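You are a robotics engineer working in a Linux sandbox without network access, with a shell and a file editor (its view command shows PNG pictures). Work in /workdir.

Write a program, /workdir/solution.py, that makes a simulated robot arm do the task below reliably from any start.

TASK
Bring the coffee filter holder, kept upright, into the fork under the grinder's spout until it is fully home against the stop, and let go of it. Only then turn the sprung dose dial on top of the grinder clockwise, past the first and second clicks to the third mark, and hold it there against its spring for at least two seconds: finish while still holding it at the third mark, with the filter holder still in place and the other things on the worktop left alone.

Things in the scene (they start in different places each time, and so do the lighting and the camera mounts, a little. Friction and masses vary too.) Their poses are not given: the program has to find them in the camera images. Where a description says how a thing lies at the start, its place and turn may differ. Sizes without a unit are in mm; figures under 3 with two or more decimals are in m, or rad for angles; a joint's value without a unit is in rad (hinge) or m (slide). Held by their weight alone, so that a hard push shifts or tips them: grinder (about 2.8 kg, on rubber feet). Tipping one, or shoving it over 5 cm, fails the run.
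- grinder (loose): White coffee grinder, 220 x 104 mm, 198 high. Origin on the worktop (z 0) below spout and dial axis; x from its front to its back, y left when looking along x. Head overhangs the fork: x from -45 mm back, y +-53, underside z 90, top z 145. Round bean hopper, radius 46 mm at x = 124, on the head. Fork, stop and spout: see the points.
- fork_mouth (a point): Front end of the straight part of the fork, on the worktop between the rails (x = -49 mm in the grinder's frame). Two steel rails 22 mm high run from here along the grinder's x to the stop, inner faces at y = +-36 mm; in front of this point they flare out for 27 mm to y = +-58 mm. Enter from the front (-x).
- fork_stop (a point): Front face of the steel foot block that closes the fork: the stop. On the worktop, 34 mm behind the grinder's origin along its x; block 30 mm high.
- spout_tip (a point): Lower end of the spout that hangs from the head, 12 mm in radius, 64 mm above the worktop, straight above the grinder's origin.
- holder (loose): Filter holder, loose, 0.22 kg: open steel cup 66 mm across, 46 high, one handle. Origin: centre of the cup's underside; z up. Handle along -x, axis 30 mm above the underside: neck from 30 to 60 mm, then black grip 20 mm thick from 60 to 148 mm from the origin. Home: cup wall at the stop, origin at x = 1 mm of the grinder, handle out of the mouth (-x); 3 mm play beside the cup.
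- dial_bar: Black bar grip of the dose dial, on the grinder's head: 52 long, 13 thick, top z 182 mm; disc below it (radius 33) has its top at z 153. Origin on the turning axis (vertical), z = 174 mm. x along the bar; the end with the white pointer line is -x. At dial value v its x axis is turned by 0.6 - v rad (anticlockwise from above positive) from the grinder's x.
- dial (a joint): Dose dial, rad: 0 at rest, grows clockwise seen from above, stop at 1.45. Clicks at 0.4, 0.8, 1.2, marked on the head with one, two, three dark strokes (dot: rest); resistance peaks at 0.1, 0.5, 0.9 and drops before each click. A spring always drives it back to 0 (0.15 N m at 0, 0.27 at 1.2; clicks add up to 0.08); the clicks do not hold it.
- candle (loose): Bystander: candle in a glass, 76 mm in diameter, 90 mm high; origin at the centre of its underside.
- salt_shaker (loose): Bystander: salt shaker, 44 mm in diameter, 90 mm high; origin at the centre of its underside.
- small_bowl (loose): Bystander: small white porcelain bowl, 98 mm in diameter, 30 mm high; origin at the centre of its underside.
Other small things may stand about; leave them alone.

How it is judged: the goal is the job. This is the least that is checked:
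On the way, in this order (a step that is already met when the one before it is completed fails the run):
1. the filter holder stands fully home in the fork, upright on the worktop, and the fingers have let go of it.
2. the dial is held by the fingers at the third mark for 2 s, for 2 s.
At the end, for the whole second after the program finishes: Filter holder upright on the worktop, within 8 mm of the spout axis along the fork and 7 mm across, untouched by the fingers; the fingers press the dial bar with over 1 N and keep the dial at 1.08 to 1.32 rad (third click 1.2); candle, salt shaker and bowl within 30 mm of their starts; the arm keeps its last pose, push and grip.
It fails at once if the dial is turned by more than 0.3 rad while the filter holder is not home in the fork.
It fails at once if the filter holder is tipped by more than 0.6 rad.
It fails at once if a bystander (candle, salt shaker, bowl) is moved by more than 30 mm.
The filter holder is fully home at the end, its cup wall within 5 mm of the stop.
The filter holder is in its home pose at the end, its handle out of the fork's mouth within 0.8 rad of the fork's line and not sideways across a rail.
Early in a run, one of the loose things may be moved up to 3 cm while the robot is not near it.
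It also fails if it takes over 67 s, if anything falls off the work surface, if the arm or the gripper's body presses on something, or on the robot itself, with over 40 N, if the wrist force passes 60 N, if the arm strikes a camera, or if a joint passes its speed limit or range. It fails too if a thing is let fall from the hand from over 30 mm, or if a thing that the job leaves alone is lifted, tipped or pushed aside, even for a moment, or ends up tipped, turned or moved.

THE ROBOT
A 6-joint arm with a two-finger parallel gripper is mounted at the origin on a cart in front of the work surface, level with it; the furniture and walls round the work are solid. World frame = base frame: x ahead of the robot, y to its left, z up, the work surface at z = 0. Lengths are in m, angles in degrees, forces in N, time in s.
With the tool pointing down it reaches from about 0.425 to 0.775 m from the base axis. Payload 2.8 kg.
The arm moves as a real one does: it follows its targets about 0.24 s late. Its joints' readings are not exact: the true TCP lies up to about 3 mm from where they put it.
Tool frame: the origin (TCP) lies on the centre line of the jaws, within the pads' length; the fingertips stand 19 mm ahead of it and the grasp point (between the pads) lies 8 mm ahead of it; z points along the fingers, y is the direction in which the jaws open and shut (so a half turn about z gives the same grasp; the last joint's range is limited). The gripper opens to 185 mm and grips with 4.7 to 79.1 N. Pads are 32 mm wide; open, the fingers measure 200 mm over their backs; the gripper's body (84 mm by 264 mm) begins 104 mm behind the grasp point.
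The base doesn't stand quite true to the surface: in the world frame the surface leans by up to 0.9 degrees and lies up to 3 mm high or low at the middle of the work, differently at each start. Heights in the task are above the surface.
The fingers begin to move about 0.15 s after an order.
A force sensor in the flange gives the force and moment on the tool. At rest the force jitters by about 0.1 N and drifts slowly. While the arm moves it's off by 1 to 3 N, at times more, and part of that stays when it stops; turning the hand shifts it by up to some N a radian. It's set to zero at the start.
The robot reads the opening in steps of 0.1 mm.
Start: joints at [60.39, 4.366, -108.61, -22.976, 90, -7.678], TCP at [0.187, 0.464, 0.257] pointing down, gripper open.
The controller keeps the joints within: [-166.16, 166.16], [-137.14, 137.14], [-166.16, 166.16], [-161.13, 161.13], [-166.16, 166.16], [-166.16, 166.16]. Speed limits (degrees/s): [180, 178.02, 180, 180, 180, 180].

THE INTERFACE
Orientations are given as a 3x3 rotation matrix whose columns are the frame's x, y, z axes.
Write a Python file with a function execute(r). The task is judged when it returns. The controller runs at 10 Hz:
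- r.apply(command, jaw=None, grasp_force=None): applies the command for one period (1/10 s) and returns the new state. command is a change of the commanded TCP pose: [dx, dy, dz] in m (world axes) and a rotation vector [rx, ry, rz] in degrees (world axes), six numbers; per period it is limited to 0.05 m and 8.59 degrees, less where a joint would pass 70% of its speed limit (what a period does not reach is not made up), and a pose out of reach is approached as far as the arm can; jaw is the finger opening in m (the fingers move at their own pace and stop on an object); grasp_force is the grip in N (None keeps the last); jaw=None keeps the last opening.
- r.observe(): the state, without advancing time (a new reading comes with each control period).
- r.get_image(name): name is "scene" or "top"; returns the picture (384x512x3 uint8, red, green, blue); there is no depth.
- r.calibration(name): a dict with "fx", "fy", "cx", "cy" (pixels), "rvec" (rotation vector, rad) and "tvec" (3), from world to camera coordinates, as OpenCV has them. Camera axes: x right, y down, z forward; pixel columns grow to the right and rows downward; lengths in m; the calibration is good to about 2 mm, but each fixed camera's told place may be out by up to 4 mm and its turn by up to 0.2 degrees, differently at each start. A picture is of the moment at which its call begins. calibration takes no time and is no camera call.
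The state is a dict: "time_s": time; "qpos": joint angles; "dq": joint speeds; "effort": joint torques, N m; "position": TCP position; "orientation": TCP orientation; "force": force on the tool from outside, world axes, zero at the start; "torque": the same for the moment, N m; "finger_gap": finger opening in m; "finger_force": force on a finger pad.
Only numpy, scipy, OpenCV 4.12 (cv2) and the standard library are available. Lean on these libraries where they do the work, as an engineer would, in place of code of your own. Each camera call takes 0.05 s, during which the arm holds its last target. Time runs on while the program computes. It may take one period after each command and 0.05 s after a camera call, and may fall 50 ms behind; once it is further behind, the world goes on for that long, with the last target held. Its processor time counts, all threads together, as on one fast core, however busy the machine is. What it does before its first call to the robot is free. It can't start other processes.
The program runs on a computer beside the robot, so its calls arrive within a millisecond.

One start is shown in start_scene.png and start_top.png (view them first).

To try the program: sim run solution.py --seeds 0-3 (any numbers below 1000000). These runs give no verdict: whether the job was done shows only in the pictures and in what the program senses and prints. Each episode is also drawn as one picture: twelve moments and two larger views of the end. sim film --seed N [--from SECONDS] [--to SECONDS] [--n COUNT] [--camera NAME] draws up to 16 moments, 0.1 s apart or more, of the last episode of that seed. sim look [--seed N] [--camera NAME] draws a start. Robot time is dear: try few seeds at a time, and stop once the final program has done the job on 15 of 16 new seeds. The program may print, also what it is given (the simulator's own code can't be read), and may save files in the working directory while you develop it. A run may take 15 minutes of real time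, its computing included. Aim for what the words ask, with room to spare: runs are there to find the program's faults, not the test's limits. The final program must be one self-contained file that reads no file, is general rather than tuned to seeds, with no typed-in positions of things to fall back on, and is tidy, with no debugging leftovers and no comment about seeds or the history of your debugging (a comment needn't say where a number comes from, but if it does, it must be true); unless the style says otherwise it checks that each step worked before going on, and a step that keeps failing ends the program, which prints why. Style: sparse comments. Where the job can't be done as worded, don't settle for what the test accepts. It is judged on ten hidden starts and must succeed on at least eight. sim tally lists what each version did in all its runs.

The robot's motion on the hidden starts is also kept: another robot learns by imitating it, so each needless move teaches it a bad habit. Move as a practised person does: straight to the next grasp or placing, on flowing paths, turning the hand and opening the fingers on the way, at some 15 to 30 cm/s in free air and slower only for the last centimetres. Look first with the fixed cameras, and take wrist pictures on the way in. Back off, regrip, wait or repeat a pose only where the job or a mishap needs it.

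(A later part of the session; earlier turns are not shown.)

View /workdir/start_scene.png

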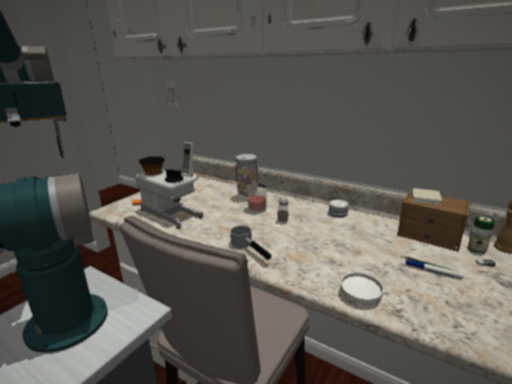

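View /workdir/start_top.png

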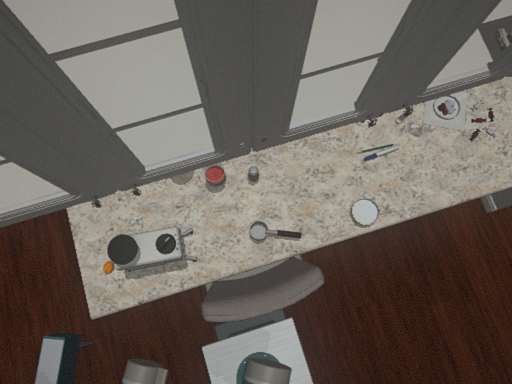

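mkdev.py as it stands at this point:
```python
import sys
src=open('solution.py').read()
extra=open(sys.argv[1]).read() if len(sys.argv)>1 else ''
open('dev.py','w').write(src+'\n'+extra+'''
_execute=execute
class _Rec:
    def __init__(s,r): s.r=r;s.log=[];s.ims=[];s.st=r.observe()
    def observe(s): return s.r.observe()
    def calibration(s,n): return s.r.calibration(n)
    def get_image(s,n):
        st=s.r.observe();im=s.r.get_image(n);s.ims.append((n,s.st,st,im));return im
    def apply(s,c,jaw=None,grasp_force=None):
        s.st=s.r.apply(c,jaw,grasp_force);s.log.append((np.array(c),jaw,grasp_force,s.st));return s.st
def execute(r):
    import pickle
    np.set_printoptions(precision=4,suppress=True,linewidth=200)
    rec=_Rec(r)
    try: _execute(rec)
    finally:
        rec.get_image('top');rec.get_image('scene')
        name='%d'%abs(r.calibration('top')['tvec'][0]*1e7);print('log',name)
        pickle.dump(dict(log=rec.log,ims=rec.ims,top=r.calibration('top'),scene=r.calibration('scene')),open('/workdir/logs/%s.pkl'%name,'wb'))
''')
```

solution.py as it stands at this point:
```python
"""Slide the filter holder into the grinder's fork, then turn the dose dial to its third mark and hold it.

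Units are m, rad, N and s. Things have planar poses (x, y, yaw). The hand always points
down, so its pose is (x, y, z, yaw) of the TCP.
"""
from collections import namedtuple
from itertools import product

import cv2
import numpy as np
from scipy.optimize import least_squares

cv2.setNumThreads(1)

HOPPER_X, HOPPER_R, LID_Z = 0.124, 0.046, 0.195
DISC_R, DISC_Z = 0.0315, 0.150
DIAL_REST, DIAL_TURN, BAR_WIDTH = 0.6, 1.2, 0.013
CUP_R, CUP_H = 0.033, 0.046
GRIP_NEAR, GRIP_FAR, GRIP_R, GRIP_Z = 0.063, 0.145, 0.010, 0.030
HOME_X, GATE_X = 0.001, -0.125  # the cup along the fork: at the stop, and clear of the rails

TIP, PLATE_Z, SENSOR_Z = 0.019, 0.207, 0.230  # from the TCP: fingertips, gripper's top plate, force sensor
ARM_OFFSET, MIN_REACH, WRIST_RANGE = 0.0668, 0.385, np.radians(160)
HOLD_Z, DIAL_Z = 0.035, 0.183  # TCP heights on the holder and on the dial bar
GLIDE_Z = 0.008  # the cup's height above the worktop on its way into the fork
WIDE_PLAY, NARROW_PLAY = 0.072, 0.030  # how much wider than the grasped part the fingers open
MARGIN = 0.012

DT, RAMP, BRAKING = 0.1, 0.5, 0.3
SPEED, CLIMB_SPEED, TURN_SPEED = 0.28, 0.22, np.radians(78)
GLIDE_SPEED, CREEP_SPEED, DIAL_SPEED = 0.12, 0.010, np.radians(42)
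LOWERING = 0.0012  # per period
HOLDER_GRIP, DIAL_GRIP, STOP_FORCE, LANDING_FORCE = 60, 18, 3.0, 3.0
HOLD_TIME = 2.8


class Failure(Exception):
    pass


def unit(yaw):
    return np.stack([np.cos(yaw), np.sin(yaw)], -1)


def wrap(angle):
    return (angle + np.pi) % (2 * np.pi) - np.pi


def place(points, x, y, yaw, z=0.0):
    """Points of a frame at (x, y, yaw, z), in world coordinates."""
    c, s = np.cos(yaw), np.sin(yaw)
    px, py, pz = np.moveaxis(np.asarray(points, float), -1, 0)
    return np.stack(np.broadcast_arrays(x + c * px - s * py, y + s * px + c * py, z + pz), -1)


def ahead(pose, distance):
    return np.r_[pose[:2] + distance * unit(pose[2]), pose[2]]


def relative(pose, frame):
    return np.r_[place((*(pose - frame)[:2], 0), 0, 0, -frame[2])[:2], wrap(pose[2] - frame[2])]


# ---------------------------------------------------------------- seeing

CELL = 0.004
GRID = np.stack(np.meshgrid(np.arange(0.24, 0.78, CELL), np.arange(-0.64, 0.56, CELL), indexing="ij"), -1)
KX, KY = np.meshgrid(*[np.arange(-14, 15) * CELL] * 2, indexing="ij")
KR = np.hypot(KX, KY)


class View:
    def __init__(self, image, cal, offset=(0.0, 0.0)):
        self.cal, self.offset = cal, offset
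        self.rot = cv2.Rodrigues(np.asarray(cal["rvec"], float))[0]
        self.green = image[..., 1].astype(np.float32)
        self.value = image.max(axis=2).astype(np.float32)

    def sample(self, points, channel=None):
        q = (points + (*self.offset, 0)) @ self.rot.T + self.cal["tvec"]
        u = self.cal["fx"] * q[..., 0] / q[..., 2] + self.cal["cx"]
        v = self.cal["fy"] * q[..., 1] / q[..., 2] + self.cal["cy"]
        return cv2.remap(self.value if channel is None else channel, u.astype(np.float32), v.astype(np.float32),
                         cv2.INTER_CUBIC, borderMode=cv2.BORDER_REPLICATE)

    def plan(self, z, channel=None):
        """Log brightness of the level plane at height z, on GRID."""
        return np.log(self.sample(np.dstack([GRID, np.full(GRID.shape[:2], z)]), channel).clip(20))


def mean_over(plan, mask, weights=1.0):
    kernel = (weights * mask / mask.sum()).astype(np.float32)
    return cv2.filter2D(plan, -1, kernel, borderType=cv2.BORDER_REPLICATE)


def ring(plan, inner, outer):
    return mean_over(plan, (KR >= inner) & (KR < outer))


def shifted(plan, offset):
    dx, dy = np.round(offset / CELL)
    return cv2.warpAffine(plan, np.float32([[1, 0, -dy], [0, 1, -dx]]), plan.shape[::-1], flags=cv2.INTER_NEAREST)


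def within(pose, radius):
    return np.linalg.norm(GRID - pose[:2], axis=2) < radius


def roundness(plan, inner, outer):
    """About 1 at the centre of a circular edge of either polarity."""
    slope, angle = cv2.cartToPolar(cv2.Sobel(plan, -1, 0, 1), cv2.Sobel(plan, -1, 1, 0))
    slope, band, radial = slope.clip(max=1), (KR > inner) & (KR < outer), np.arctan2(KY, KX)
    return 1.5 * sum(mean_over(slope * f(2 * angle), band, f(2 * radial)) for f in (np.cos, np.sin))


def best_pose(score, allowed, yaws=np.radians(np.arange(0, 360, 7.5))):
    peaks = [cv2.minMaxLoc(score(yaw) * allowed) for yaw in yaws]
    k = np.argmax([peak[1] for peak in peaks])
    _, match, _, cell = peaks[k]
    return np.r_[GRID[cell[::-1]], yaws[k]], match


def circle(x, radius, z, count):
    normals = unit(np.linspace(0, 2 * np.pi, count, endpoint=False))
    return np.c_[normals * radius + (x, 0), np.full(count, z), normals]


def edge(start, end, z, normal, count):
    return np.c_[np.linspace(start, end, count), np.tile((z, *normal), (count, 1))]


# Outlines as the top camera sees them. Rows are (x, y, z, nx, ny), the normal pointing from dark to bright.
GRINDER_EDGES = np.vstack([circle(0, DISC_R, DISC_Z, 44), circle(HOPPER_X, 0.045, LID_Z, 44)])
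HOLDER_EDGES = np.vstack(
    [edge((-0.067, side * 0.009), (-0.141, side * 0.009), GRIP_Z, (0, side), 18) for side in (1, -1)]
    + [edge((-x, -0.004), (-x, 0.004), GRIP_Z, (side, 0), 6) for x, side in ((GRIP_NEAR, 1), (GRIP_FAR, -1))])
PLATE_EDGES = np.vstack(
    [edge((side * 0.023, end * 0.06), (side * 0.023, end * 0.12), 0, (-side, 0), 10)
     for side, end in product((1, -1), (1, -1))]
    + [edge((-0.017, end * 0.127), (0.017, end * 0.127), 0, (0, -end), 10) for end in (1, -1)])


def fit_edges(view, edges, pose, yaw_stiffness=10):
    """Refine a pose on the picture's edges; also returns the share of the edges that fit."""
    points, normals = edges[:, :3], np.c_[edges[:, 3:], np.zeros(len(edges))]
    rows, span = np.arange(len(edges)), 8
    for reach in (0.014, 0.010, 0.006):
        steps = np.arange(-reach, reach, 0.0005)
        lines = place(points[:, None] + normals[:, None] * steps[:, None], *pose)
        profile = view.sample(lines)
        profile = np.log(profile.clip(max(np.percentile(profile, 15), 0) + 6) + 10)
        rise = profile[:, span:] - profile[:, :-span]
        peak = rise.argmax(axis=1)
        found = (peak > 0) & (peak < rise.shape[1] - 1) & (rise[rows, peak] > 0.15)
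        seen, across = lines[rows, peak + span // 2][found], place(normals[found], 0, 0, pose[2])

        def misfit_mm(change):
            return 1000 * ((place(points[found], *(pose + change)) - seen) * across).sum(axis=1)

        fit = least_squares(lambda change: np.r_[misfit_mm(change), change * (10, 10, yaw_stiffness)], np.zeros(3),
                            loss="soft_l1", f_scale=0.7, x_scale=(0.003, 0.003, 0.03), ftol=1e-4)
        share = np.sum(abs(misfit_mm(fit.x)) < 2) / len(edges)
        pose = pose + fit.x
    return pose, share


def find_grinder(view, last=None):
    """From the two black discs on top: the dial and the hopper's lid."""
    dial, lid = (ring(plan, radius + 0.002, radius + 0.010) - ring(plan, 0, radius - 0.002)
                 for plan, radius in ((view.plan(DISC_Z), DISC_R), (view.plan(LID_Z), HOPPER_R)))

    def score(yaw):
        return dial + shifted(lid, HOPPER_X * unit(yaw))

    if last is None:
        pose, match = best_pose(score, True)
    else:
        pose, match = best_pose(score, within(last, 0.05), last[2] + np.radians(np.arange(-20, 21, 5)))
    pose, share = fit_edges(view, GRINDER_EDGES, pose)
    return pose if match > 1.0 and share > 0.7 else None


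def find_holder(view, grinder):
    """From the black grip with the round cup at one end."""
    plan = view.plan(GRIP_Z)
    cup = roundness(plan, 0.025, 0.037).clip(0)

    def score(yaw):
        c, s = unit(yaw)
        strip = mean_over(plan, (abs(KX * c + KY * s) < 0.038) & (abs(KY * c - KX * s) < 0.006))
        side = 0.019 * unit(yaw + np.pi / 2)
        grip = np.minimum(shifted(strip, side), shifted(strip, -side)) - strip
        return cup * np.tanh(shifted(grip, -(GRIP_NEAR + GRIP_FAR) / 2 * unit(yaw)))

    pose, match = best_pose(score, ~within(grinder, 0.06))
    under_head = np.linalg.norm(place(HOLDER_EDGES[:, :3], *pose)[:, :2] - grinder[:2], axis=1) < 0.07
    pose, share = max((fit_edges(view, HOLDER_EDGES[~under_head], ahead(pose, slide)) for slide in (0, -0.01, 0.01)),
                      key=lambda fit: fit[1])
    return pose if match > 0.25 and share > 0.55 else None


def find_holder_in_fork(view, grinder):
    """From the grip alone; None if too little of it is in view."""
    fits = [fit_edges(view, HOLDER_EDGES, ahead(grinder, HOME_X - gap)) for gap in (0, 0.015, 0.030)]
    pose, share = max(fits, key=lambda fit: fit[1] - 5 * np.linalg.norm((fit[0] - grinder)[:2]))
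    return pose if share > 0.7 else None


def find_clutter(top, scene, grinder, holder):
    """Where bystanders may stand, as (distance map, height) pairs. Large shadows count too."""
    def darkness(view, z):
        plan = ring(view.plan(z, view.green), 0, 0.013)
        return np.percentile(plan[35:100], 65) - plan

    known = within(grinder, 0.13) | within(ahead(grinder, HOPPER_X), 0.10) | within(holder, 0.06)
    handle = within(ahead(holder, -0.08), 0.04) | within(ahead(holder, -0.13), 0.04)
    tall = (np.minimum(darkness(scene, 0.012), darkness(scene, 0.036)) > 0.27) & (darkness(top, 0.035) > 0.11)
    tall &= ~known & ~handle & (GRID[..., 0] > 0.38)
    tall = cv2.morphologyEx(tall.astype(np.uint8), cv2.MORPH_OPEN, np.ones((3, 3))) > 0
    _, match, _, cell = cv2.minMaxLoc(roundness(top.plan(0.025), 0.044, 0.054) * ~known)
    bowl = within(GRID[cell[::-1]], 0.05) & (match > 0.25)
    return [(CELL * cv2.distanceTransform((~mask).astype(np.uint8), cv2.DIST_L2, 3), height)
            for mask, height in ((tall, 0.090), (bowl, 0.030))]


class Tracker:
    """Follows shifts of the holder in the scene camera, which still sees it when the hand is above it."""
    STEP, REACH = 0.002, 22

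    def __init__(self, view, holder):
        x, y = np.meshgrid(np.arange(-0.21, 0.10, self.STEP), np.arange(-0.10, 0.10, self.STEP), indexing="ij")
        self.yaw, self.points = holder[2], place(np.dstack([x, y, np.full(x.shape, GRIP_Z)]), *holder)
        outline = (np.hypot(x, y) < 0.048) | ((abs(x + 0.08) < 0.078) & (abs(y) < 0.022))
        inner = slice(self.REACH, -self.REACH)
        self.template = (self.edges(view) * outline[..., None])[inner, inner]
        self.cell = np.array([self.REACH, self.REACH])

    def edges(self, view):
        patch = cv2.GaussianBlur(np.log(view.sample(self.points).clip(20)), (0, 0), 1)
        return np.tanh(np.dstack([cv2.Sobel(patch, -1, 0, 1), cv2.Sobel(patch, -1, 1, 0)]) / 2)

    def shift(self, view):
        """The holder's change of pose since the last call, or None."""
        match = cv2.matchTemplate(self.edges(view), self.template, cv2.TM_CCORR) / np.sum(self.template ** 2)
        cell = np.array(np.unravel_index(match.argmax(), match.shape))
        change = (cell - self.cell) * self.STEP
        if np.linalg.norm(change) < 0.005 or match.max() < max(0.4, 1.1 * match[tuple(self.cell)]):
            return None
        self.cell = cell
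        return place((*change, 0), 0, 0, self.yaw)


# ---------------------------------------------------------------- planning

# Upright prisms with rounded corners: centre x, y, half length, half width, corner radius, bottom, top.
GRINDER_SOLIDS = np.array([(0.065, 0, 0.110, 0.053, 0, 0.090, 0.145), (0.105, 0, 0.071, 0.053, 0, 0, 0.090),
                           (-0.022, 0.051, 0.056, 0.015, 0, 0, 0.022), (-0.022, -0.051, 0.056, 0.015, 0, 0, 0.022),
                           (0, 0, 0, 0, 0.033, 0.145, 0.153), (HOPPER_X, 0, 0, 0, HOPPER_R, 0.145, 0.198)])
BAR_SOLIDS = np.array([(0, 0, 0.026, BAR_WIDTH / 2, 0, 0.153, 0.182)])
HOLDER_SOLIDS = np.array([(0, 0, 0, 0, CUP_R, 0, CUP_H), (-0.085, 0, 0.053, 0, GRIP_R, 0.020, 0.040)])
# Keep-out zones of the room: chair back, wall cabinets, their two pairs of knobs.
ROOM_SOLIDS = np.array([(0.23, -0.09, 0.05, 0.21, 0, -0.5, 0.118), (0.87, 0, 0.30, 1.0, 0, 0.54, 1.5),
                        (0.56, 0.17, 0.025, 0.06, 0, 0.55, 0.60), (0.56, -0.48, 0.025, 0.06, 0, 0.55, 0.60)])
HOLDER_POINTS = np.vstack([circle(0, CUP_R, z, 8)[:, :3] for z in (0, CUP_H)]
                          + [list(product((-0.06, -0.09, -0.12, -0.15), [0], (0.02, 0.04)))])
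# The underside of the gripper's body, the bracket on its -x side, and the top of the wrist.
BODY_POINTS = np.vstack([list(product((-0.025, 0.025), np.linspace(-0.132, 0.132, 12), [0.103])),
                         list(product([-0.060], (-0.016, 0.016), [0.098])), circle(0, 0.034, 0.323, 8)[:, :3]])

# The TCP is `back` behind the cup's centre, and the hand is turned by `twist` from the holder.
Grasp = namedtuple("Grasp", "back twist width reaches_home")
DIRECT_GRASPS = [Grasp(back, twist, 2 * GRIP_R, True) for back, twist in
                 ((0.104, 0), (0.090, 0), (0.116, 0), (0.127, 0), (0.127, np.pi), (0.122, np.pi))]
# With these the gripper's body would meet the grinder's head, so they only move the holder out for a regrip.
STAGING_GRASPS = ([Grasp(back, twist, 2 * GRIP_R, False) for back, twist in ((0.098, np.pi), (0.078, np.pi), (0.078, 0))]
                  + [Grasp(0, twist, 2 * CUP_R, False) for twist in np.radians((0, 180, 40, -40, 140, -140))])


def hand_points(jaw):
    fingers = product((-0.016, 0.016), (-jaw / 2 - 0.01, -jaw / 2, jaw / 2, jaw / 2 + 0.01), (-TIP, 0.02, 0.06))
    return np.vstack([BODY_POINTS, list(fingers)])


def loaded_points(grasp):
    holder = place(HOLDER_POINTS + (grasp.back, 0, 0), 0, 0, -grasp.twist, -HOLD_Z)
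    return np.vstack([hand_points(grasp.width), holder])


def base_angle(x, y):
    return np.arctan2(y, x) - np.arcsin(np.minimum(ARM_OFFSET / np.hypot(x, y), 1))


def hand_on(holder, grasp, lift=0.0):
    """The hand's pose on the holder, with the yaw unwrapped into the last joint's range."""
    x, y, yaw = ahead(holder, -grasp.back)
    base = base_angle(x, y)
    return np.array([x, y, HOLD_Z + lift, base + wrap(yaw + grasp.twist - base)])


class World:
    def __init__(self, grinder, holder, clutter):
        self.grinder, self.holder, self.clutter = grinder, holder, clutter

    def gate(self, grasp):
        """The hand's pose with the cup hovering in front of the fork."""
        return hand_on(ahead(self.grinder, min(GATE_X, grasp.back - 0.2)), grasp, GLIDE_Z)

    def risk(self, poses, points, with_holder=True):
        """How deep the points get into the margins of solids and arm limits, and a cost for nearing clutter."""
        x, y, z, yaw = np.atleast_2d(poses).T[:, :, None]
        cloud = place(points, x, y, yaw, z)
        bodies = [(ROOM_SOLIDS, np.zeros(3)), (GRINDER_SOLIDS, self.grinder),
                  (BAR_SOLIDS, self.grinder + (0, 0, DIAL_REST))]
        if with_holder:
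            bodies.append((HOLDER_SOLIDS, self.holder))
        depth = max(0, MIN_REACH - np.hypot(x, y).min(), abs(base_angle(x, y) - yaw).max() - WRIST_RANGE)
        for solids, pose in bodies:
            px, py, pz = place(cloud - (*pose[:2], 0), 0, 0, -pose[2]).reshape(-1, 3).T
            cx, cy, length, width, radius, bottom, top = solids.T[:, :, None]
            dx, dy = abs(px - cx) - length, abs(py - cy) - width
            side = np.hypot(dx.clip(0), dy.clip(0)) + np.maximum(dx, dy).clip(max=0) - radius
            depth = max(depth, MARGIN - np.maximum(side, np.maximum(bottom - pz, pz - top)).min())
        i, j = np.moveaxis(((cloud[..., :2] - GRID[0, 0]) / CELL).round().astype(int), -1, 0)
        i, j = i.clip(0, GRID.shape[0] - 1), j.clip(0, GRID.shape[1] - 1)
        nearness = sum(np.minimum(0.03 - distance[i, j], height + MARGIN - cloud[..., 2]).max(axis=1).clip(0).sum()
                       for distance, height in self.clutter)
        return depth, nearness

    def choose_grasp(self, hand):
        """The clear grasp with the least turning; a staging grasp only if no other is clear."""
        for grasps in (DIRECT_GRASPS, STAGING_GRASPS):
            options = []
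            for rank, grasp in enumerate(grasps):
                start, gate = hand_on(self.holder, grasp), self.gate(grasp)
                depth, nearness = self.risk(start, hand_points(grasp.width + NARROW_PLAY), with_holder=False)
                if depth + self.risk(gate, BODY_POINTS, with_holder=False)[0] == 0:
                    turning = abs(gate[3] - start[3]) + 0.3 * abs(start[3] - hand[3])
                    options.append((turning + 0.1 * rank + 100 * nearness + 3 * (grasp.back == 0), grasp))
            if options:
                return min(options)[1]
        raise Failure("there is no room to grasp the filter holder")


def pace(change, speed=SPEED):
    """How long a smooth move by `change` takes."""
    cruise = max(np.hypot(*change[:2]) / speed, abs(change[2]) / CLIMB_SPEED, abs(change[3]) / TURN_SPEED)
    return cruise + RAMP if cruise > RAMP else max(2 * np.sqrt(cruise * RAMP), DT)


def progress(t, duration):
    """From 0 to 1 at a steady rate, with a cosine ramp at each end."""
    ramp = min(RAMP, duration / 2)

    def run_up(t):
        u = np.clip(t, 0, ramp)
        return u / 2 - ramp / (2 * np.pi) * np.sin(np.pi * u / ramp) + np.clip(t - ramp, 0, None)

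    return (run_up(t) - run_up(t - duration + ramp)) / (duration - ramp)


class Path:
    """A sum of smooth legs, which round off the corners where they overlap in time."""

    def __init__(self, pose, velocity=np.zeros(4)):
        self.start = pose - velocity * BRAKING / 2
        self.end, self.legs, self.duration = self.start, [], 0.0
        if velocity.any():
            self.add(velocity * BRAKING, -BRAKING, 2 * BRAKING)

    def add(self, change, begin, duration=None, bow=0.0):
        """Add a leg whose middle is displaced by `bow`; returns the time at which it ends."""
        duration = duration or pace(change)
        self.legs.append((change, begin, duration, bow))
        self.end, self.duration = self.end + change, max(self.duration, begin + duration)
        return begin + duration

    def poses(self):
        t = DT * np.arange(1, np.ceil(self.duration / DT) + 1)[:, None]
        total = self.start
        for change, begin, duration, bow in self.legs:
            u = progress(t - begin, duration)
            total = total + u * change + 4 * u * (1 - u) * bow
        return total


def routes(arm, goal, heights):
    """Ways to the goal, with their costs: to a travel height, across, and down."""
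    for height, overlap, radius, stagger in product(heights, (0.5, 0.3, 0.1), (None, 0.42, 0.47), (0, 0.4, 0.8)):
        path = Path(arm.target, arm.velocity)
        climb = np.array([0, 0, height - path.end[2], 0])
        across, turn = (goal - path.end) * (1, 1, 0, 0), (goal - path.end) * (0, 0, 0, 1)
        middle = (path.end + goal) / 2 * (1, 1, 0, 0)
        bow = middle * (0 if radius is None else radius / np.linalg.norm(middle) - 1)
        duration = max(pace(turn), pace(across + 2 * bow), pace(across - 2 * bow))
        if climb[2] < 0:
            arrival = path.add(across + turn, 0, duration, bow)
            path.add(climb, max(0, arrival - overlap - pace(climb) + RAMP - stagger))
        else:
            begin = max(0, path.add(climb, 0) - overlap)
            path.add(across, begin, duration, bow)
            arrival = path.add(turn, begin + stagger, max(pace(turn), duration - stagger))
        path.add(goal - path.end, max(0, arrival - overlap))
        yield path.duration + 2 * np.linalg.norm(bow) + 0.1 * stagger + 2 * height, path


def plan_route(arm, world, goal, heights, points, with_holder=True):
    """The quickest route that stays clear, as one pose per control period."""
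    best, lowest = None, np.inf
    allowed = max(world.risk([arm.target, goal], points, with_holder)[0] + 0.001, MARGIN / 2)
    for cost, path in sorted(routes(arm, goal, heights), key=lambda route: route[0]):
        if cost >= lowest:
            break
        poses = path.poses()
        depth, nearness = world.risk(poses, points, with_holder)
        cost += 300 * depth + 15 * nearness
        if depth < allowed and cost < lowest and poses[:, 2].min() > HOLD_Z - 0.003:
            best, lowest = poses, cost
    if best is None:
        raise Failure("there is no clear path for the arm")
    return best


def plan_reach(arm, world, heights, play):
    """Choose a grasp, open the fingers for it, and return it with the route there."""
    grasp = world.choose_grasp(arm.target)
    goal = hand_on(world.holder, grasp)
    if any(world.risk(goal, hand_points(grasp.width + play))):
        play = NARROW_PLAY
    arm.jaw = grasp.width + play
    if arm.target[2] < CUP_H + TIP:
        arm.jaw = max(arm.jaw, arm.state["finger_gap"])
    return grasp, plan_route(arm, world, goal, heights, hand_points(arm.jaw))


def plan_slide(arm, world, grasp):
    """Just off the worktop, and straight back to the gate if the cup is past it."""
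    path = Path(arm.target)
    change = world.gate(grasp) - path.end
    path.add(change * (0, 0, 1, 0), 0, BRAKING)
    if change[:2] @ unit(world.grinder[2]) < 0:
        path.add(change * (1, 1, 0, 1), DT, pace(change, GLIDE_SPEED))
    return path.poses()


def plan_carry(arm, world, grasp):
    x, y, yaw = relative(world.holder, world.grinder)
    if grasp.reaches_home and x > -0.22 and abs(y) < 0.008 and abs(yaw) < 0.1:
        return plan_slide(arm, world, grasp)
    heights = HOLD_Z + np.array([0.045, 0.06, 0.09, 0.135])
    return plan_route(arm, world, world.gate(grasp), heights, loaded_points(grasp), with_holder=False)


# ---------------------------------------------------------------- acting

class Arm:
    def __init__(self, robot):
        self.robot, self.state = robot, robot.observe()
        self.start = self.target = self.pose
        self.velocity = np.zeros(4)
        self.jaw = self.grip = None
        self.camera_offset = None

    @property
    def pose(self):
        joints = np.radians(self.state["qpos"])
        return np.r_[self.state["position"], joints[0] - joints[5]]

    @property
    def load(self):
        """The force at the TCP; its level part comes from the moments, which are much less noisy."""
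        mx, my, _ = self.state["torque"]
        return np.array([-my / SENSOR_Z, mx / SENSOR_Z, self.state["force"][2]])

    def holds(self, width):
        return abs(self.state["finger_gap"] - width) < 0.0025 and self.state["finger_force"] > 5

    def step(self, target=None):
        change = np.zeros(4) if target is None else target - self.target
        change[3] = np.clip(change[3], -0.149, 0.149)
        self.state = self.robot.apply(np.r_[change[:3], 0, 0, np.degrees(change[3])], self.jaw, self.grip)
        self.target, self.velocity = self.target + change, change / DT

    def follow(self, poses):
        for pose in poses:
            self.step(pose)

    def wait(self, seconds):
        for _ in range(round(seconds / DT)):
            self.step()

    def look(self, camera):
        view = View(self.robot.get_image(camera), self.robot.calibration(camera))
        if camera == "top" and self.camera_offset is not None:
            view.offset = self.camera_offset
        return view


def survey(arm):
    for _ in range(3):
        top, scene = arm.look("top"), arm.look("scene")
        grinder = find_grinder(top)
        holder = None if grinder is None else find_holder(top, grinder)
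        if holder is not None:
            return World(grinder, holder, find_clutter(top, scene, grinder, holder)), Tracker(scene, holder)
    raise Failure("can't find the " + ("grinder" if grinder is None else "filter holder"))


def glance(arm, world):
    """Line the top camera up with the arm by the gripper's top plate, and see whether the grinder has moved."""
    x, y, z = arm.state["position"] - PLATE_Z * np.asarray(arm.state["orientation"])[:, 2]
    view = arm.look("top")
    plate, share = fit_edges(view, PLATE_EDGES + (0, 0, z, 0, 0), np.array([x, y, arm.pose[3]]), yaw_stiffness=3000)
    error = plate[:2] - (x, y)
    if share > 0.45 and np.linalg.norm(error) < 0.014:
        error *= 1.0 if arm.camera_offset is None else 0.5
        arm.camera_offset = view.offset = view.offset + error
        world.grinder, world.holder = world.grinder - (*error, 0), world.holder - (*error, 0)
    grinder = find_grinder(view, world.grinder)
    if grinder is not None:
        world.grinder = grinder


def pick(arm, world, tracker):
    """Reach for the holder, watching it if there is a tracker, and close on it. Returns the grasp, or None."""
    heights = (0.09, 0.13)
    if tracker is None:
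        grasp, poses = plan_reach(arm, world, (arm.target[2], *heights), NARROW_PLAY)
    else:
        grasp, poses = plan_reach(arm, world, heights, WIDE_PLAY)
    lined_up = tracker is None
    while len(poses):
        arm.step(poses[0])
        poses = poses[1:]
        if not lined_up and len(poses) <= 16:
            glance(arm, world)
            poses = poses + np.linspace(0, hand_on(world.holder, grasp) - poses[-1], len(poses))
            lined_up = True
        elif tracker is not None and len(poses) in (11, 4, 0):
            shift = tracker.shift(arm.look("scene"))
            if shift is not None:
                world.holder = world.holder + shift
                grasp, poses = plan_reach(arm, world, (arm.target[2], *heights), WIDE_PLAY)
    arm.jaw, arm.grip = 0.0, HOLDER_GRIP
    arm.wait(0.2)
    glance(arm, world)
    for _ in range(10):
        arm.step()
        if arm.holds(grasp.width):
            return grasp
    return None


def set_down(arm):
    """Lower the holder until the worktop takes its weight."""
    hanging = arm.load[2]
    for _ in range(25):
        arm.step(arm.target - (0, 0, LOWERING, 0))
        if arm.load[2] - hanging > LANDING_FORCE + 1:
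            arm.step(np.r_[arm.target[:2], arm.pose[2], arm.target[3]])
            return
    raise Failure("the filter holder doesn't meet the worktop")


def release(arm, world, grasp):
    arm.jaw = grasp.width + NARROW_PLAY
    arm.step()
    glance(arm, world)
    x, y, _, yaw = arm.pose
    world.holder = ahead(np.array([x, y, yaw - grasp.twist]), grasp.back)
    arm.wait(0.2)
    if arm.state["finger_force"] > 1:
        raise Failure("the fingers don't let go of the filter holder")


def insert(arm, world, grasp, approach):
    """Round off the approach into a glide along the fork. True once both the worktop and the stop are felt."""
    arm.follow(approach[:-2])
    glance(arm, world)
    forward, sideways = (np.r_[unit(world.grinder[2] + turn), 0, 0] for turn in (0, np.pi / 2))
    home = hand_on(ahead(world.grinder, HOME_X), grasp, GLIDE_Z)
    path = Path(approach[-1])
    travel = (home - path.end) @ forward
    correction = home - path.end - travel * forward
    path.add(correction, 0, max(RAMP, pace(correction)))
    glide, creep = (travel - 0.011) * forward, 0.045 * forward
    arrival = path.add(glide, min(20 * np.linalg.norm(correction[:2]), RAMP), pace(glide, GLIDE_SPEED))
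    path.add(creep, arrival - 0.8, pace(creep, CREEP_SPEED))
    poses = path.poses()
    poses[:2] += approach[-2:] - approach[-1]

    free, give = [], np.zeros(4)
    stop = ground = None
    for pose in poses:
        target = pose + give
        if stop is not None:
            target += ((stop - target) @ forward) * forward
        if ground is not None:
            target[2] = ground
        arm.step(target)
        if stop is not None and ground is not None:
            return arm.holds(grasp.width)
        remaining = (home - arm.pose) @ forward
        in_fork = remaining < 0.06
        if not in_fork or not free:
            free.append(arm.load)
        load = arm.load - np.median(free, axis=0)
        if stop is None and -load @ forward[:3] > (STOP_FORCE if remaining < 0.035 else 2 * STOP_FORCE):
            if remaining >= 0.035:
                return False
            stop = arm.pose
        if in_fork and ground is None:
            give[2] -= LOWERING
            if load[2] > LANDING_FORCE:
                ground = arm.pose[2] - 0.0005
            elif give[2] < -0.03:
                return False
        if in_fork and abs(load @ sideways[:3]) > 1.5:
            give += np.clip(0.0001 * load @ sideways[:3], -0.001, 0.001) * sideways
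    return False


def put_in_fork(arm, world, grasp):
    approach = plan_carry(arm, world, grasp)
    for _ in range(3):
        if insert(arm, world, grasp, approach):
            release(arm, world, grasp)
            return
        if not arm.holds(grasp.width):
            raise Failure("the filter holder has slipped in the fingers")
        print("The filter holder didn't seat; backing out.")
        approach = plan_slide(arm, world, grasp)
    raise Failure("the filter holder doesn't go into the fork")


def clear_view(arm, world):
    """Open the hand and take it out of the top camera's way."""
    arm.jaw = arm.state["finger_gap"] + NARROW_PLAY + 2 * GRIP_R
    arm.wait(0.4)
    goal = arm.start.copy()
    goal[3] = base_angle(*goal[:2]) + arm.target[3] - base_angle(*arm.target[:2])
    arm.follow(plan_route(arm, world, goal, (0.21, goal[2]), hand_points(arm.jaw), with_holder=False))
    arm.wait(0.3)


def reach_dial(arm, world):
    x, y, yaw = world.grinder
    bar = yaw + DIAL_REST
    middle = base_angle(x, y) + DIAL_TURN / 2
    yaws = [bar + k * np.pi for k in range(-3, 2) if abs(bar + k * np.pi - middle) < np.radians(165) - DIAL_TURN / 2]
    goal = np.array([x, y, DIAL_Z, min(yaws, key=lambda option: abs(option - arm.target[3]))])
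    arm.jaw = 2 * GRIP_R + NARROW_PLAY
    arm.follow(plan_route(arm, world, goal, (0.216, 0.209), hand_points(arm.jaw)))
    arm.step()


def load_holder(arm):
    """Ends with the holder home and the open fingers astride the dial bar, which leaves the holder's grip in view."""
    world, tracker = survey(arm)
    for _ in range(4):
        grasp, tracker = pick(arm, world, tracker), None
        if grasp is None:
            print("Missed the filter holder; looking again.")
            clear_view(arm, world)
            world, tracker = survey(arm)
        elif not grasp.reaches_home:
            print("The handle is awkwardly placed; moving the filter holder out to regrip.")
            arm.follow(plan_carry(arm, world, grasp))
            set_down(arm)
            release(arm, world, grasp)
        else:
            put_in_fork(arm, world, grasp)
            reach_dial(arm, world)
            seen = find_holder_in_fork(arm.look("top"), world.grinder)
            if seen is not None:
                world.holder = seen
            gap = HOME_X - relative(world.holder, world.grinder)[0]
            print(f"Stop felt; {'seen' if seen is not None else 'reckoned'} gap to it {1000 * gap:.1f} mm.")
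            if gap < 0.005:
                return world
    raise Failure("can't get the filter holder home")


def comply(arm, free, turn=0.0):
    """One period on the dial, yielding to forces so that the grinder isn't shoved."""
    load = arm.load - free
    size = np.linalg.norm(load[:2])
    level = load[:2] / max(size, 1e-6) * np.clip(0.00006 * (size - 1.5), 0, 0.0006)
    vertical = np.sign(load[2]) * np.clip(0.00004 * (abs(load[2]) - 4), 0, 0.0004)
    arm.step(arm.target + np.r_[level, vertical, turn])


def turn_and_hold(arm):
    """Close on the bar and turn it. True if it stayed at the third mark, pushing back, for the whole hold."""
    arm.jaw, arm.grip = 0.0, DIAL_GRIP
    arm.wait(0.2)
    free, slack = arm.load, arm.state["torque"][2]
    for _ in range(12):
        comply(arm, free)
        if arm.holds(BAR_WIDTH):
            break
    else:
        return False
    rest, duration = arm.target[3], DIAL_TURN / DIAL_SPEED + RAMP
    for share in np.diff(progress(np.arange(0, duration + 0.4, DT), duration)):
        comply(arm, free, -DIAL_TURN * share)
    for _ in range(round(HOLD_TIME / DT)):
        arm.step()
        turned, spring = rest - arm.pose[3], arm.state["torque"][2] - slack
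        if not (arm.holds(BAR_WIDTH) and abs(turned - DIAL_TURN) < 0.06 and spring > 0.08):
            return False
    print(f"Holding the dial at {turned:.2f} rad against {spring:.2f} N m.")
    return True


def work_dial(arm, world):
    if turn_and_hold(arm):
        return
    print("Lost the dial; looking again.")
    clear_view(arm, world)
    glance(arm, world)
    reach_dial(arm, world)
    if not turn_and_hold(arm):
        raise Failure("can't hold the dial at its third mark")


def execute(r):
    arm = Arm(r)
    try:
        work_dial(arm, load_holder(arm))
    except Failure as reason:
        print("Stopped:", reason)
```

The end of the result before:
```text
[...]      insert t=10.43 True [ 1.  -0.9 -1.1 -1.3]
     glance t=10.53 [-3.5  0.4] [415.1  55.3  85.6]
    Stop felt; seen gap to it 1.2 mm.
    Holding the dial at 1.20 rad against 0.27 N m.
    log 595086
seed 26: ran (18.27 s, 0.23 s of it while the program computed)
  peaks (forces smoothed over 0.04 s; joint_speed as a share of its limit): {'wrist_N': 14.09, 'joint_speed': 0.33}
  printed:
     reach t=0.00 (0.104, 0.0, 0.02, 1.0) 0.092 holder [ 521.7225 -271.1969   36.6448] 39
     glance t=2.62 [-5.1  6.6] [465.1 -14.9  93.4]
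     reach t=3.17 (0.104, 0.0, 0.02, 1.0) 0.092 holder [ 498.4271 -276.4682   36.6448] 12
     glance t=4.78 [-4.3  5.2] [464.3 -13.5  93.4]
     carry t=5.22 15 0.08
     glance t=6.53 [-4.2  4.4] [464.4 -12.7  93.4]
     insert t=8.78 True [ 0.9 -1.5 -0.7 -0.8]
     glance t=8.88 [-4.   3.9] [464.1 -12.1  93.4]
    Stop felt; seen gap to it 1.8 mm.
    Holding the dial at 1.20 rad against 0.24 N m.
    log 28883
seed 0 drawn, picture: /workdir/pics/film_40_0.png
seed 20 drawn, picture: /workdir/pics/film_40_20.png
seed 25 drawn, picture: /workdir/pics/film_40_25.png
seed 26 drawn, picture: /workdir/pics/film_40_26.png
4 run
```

```bash
cd /workdir; python3 - <<'E'
s=open('solution.py').read()
def rep(a,b):
    global s
    assert s.count(a)==1,a
    s=s.replace(a,b)
rep('"""Ways to the goal, with their costs: to a travel height, across, and down."""','"""Ways to the goal, with their costs: to a travel height (the preferred one first), across, and down."""')
rep('0.1 * stagger + 2 * height, path','0.1 * stagger + 0.1 * heights.index(height), path')
rep('heights = HOLD_Z + np.array([0.045, 0.06, 0.09, 0.135])','heights = [HOLD_Z + lift for lift in (0.045, 0.06, 0.09, 0.135, 0.028)]')
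open('solution.py','w').write(s)
E
cat > mc.py <<'E'
import types,sys,collections,io,contextlib
import solution
from solution import *
from multiprocessing import Pool
np.set_printoptions(precision=3,suppress=True,linewidth=200)
def ik(p):
    r=np.sqrt(p[:,0]**2+p[:,1]**2-.0668**2)-.2123;z=p[:,2]+.2607-.2636;d2=r*r+z*z
    q3=-np.arccos((d2-.3639**2-.2775**2)/(2*.3639*.2775));q2=np.arctan2(r,z)-np.arctan2(.2775*np.sin(-q3),.3639+.2775*np.cos(q3))
    q1=base_angle(p[:,0],p[:,1]);return np.degrees(np.c_[q1,q2,q3,np.pi/2-q2+q3,q1-p[:,3]])
class A:
    def __init__(s): s.target=s.start=np.array([.1865,.4634,.2567,np.radians(68.07)]);s.velocity=np.zeros(4);s.state={'finger_gap':.185};s.P=[s.target]
    def follow(s,p): s.P+=list(p);s.target=p[-1]
    def step(s):pass
def one(k):
    rng=np.random.default_rng(k)
    far=[(np.ones(GRID.shape[:2]),.09)]
    while 1:
        g=np.array([rng.uniform(.415,.515),rng.uniform(-.01,.28),np.radians(rng.uniform(77,100))])
        h=np.array([rng.uniform(.385,.53),rng.uniform(-.385,-.075),rng.uniform(0,2*np.pi)])
        if np.hypot(*h[:2])<.425: continue
        u=rng.uniform()
        if u<.3: g[:2]+=unit(rng.uniform(0,7))*.027
        elif u<.6: h[:2]+=unit(rng.uniform(0,7))*.027
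        w=World(g,h,far)
        rs=solution.MIN_REACH,solution.WRIST_RANGE;solution.MIN_REACH=0;solution.WRIST_RANGE=99
        ok=w.risk([h[0],h[1],0,h[2]],HOLDER_POINTS,False)[0]<.008;solution.MIN_REACH,solution.WRIST_RANGE=rs
        if ok:break
    a=A();st='';
    try:
        for n in range(3):
            st='reach%d'%n
            gr,p=plan_reach(a,w,(.09,.13) if n==0 else (a.target[2],.09,.13),WIDE_PLAY if n==0 else NARROW_PLAY);a.follow(p)
            st='carry%d'%n;a.follow(plan_carry(a,w,gr))
            if gr.reaches_home:break
            a.target=a.target*[1,1,0,1]+[0,0,HOLD_Z,0];w.holder=ahead(np.r_[a.target[:2],a.target[3]-gr.twist],gr.back);a.state['finger_gap']=gr.width+NARROW_PLAY
        else: raise Failure('loop')
        P=np.array(a.P);w.holder=ahead(g,HOME_X);a.target=hand_on(w.holder,gr);a.P=[a.target];st='dial'
        reach_dial(a,w);Q=ik(P);Q2=ik(np.array(a.P))
        sp=max(abs(np.diff(Q,axis=0)).max(),abs(np.diff(Q2,axis=0)).max())*10
        return ('ok%d'%n,k,g,h,sp,min(Q[:,2].min(),Q2[:,2].min()),Q2[-1,4]+69,np.hypot(*a.P[0][:2]))
    except Failure as e: return (st+' '+str(e),k,g,h)
if __name__=='__main__':
    R=Pool(4).map(one,range(1600))
    print(collections.Counter(r[0] for r in R))
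    ok=np.array([r[4:] for r in R if r[0][:2]=='ok']);print(np.percentile(ok,[0,1,50,99,100],axis=0))
    c=collections.Counter()
    for r in R:
        if r[0][:2]!='ok':
            c[r[0]]+=1
            if c[r[0]]<9:print(r[0],r[1],r[2]*[1,1,57.3],r[3]*[1,1,57.3])
E
OMP_NUM_THREADS=1 python3 mc.py
```

```text
Counter({'ok0': 1494, 'ok1': 83, 'reach0 there is no room to grasp the filter holder': 15, 'carry2 loop': 5, 'reach0 there is no clear path for the arm': 3})
[[  44.846 -155.612  -73.408    0.375]
 [  49.531 -152.838  -69.044    0.402]
 [  73.728 -139.801  -33.822    0.472]
 [  98.819 -122.991  155.262    0.546]
 [ 102.241 -121.45   164.482    0.569]]
reach0 there is no clear path for the arm 60 [ 0.447 -0.002 78.264] [  0.529  -0.117 198.205]
reach0 there is no room to grasp the filter holder 126 [ 0.416  0.263 78.527] [ 0.527 -0.347 36.978]
reach0 there is no room to grasp the filter holder 233 [ 0.401  0.171 79.562] [  0.449  -0.339 263.012]
reach0 there is no room to grasp the filter holder 250 [ 0.413  0.165 78.751] [  0.418  -0.378 297.646]
carry2 loop 279 [ 0.42   0.238 79.337] [  0.438  -0.326 114.604]
reach0 there is no room to grasp the filter holder 364 [ 0.42   0.19  77.211] [  0.411  -0.31  250.814]
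reach0 there is no room to grasp the filter holder 434 [ 0.412  0.189 79.417] [ 0.455 -0.383 71.52 ]
reach0 there is no room to grasp the filter holder 475 [ 0.421  0.184 79.321] [  0.5    -0.318 105.805]
reach0 there is no clear path for the arm 569 [ 0.495  0.041 94.207] [  0.519  -0.066 183.879]
reach0 there is no room to grasp the filter holder 601 [ 0.498 -0.009 92.402] [  0.527  -0.112 216.381]
carry2 loop 633 [ 0.423  0.215 79.688] [ 0.44  -0.351 67.575]
reach0 there is no clear path for the arm 786 [ 0.515  0.015 97.895] [  0.528  -0.197 202.331]
reach0 there is no room to grasp the filter holder 889 [ 0.4    0.244 81.902] [  0.408  -0.205 254.483]
carry2 loop 1267 [ 0.421  0.214 79.664] [  0.504  -0.189 300.145]
carry2 loop 1360 [ 0.419  0.187 80.355] [  0.48   -0.184 315.909]
carry2 loop 1534 [ 0.425  0.248 78.639] [ 0.478 -0.256 54.356]
```

```bash
cd /workdir; cat > t2h.py <<'E'
def execute(r):
    arm=Arm(r);arm.jaw=0.02
    def go(p,v=SPEED):
        path=Path(arm.target);c=np.array(p)-path.end;path.add(c,0,pace(c,v));return path.poses()
    arm.follow(go([.43,.15,.257,1.57]));arm.follow(go([.40,-.03,.25,1.57]));arm.follow(go([.40,-.03,.035,1.57]));arm.wait(.5)
    for k,p in enumerate(go([.335,-.03,.035,1.57],.025)):
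        arm.step(p)
        e=(arm.pose-arm.target)[:3]*1e3
        if k%2:print((arm.pose*1e3).round(),e.round(1),arm.state['qpos'].round(),arm.state['effort'].round(1),arm.load.round(1))
        if np.linalg.norm(e)>11:break
    arm.wait(.5);print((arm.pose-arm.target)*1e3)
E
python3 mkdev.py t2h.py; sim run dev.py --seeds 5
```

```text
seed 5: ran (10.2 s)
  peaks (forces smoothed over 0.04 s; joint_speed as a share of its limit): {'wrist_N': 1.27, 'joint_speed': 0.42}
  printed:
    [ 400.  -30.   36. 1570.] [1.  0.3 1.1] [ -14.   31. -150.  -91.   90. -104.] [ -5.1 -12.2  -1.   -8.3  -0.1  -0.6] [-0.2 -0.3 -0.2]
    [ 400.  -30.   36. 1570.] [3.4 0.4 0.9] [ -14.   32. -150.  -92.   90. -104.] [ -5.3 -12.1  -1.7  -8.2   0.   -0.9] [-0.  -0.5 -0.3]
    [ 397.  -30.   36. 1570.] [5.4 0.4 0.8] [ -14.   32. -151.  -92.   90. -104.] [ -5.2 -11.8  -1.8  -8.2  -0.1  -0.7] [-0.3 -0.6  0. ]
    [ 392.  -30.   36. 1570.] [5.8 0.4 0.8] [ -14.   32. -152.  -93.   90. -104.] [ -5.3 -11.6  -1.7  -8.3   0.   -0.7] [-0.2 -0.2  0.6]
    [ 387.  -30.   36. 1570.] [5.9 0.4 0.8] [ -14.   32. -153.  -94.   90. -104.] [ -5.2 -11.4  -2.1  -8.3  -0.1  -0.6] [-0.3 -0.3  0. ]
    [ 382.  -30.   36. 1570.] [5.9 0.4 0.8] [ -14.   32. -154.  -96.   90. -104.] [ -5.3 -11.1  -2.4  -8.3  -0.1  -0.7] [-0.3 -0.1 -0.3]
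    [ 377.  -30.   36. 1570.] [5.9 0.4 0.8] [ -15.   32. -155.  -97.   90. -105.] [ -5.2 -10.9  -2.5  -8.3  -0.1  -0.7] [-0.1 -0.3 -0.7]
    [ 372.  -30.   36. 1570.] [6.  0.4 0.8] [ -15.   32. -156.  -98.   90. -105.] [ -5.1 -10.6  -2.9  -8.3  -0.   -0.7] [-0.  -0.5 -0. ]
    [ 367.  -30.   36. 1570.] [6.  0.4 0.8] [ -15.   33. -157. -100.   90. -105.] [ -5.2 -10.4  -3.3  -8.3  -0.1  -0.8] [-0.2 -0.2 -0.5]
    [ 362.  -30.   36. 1570.] [6.  0.4 0.8] [ -15.   33. -158. -101.   90. -105.] [ -5.2 -10.1  -3.6  -8.4  -0.2  -0.7] [-0.3 -0.4  0.3]
    [ 357.  -30.   36. 1570.] [6.  0.4 0.8] [ -15.   33. -159. -103.   90. -105.] [-5.2 -9.9 -4.  -8.2 -0.2 -0.7] [-0.2 -0.5  0. ]
    [ 352.  -30.   36. 1570.] [6.  0.4 0.8] [ -16.   34. -160. -104.   90. -106.] [-5.3 -9.5 -4.4 -8.4 -0.2 -0.6] [-0.2 -0.3 -0.7]
    [ 347.  -30.   36. 1570.] [5.9 0.4 0.7] [ -16.   35. -162. -106.   90. -106.] [-5.1 -9.3 -4.7 -8.4 -0.1 -0.7] [-0.3 -0.3  0.3]
    [ 342.  -30.   36. 1570.] [5.4 0.4 0.7] [ -16.   35. -163. -108.   90. -106.] [-5.  -9.4 -5.  -8.3 -0.1 -0.8] [-0.1 -0.2 -0.6]
    [ 338.  -30.   36. 1570.] [2.8 0.4 0.6] [ -16.   36. -164. -110.   90. -106.] [ -5.  -10.7  -4.8  -8.3  -0.1  -0.7] [-0.3 -0.3  0.1]
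    [0.3116 0.3935 0.8339 0.0265]
    log 462391
seed 5 drawn, picture: /workdir/pics/film_41_5.png
1 run
```

```bash
cd /workdir; sed -i 's/0.0668, 0.385,/0.0668, 0.355,/' solution.py; OMP_NUM_THREADS=1 python3 mc.py; python3 mkdev.py hooks.py; sim run dev.py --seeds 0,10,21,24
```

```text
Counter({'ok0': 1536, 'ok1': 59, 'reach0 there is no clear path for the arm': 3, 'reach0 there is no room to grasp the filter holder': 2})
[[  44.846 -159.815  -73.408    0.375]
 [  49.588 -157.248  -68.955    0.4  ]
 [  73.895 -140.012  -33.389    0.471]
 [ 102.341 -123.555  155.942    0.545]
 [ 112.075 -121.567  164.482    0.569]]
reach0 there is no clear path for the arm 60 [ 0.447 -0.002 78.264] [  0.529  -0.117 198.205]
reach0 there is no clear path for the arm 569 [ 0.495  0.041 94.207] [  0.519  -0.066 183.879]
reach0 there is no room to grasp the filter holder 601 [ 0.498 -0.009 92.402] [  0.527  -0.112 216.381]
reach0 there is no clear path for the arm 786 [ 0.515  0.015 97.895] [  0.528  -0.197 202.331]
reach0 there is no room to grasp the filter holder 965 [ 0.42   0.032 87.536] [  0.46   -0.099 345.613]
seed 0: ran (22.92 s, 0.23 s of it while the program computed)
  peaks (forces smoothed over 0.04 s; joint_speed as a share of its limit): {'wrist_N': 20.7, 'joint_speed': 0.42}
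  printed:
     reach t=0.00 (0.0, 3.142, 0.066, 0.0) 0.138 holder [ 467.3858 -160.4645  267.5611] 32
     glance t=1.93 [3.  1.6] [469.2   7.3  77.6]
     glance t=3.92 [3.  1.2] [469.1   7.8  77.3]
    The handle is awkwardly placed; moving the filter holder out to regrip.
     carry t=4.38 30 0.063
     glance t=8.47 [2.8 0.8] [469.4   8.   77.3]
     reach t=8.72 (0.127, 3.142, 0.02, 1.0) 0.093 holder [ 426.9843 -187.9249 -282.7057] 10
     glance t=9.93 [2.7 0.9] [469.4   8.1  77.3]
     carry t=10.38 3 0.043
     glance t=10.47 [2.7 0.9] [469.5   8.   77.3]
     insert t=13.43 True [ 0.7 -1.9  0.4 -2.2]
     glance t=13.53 [2.6 0.7] [469.5   8.2  77.3]
    Stop felt; seen gap to it -0.5 mm.
    Holding the dial at 1.20 rad against 0.31 N m.
    log 519393
seed 10: ran (18.75 s, 0.25 s of it while the program computed)
  peaks (forces smoothed over 0.04 s; joint_speed as a share of its limit): {'wrist_N': 20.7, 'joint_speed': 0.35}
  printed:
     reach t=0.00 (0.122, 3.142, 0.02, 1.0) 0.05 holder [ 400.9197 -307.4884  120.2862] 43
     glance t=3.05 [0.1 1.7] [470.8 131.3  80.4]
     glance t=5.05 [0.2 2.1] [456.6 141.1  80.3]
     carry t=5.30 19 0.08
     glance t=7.00 [0.3 2.4] [456.5 140.8  80.3]
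     insert t=9.25 True [ 0.7 -1.6  2.2 -1.5]
     glance t=9.35 [-0.  2.] [456.8 141.2  80.3]
    Stop felt; seen gap to it -0.4 mm.
    Holding the dial at 1.19 rad against 0.20 N m.
    log 828757
seed 21: ran (17.12 s, 0.22 s of it while the program computed)
  peaks (forces smoothed over 0.04 s; joint_speed as a share of its limit): {'wrist_N': 15.56, 'joint_speed': 0.3}
  printed:
     reach t=0.00 (0.104, 0.0, 0.02, 1.0) 0.092 holder [437.3622 -90.1329  97.615 ] 33
     glance t=2.02 [2.1 5.2] [487.4  71.2  79.1]
     glance t=4.02 [2.5 5.2] [508.4  70.4  79.2]
     carry t=4.47 10 0.072
     glance t=5.27 [2.8 5.1] [508.1  70.5  79.2]
     insert t=7.62 True [ 1.  -4.4 -1.5 -2. ]
     glance t=7.72 [3.2 5. ] [507.6  70.6  79.2]
    Stop felt; seen gap to it 1.8 mm.
    Holding the dial at 1.20 rad against 0.30 N m.
    log 234776
seed 24: ran (20.17 s, 0.22 s of it while the program computed)
  peaks (forces smoothed over 0.04 s; joint_speed as a share of its limit): {'wrist_N': 11.41, 'joint_speed': 0.43}
  printed:
     reach t=0.00 (0.127, 3.142, 0.02, 1.0) 0.092 holder [ 388.5209 -321.8202  260.335 ] 34
     glance t=2.12 [-4.1  6.1] [420.1  55.7  89.1]
     reach t=3.42 (0.127, 3.142, 0.02, 1.0) 0.092 holder [ 416.9401 -328.0562  260.335 ] 6
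     glance t=4.37 [-3.8  6.7] [419.8  55.   89.1]
     carry t=4.82 39 0.17
     glance t=8.52 [-4.2  7. ] [420.2  54.8  89.2]
     insert t=10.67 True [ 0.9 -3.3  2.8 -2.1]
     glance t=10.77 [-4.1  7. ] [420.1  54.7  89.1]
    Stop felt; seen gap to it -1.1 mm.
    Holding the dial at 1.20 rad against 0.24 N m.
    log 1252287
seed 0 drawn, picture: /workdir/pics/film_45_0.png
seed 10 drawn, picture: /workdir/pics/film_45_10.png
seed 21 drawn, picture: /workdir/pics/film_45_21.png
seed 24 drawn, picture: /workdir/pics/film_45_24.png
4 run
```

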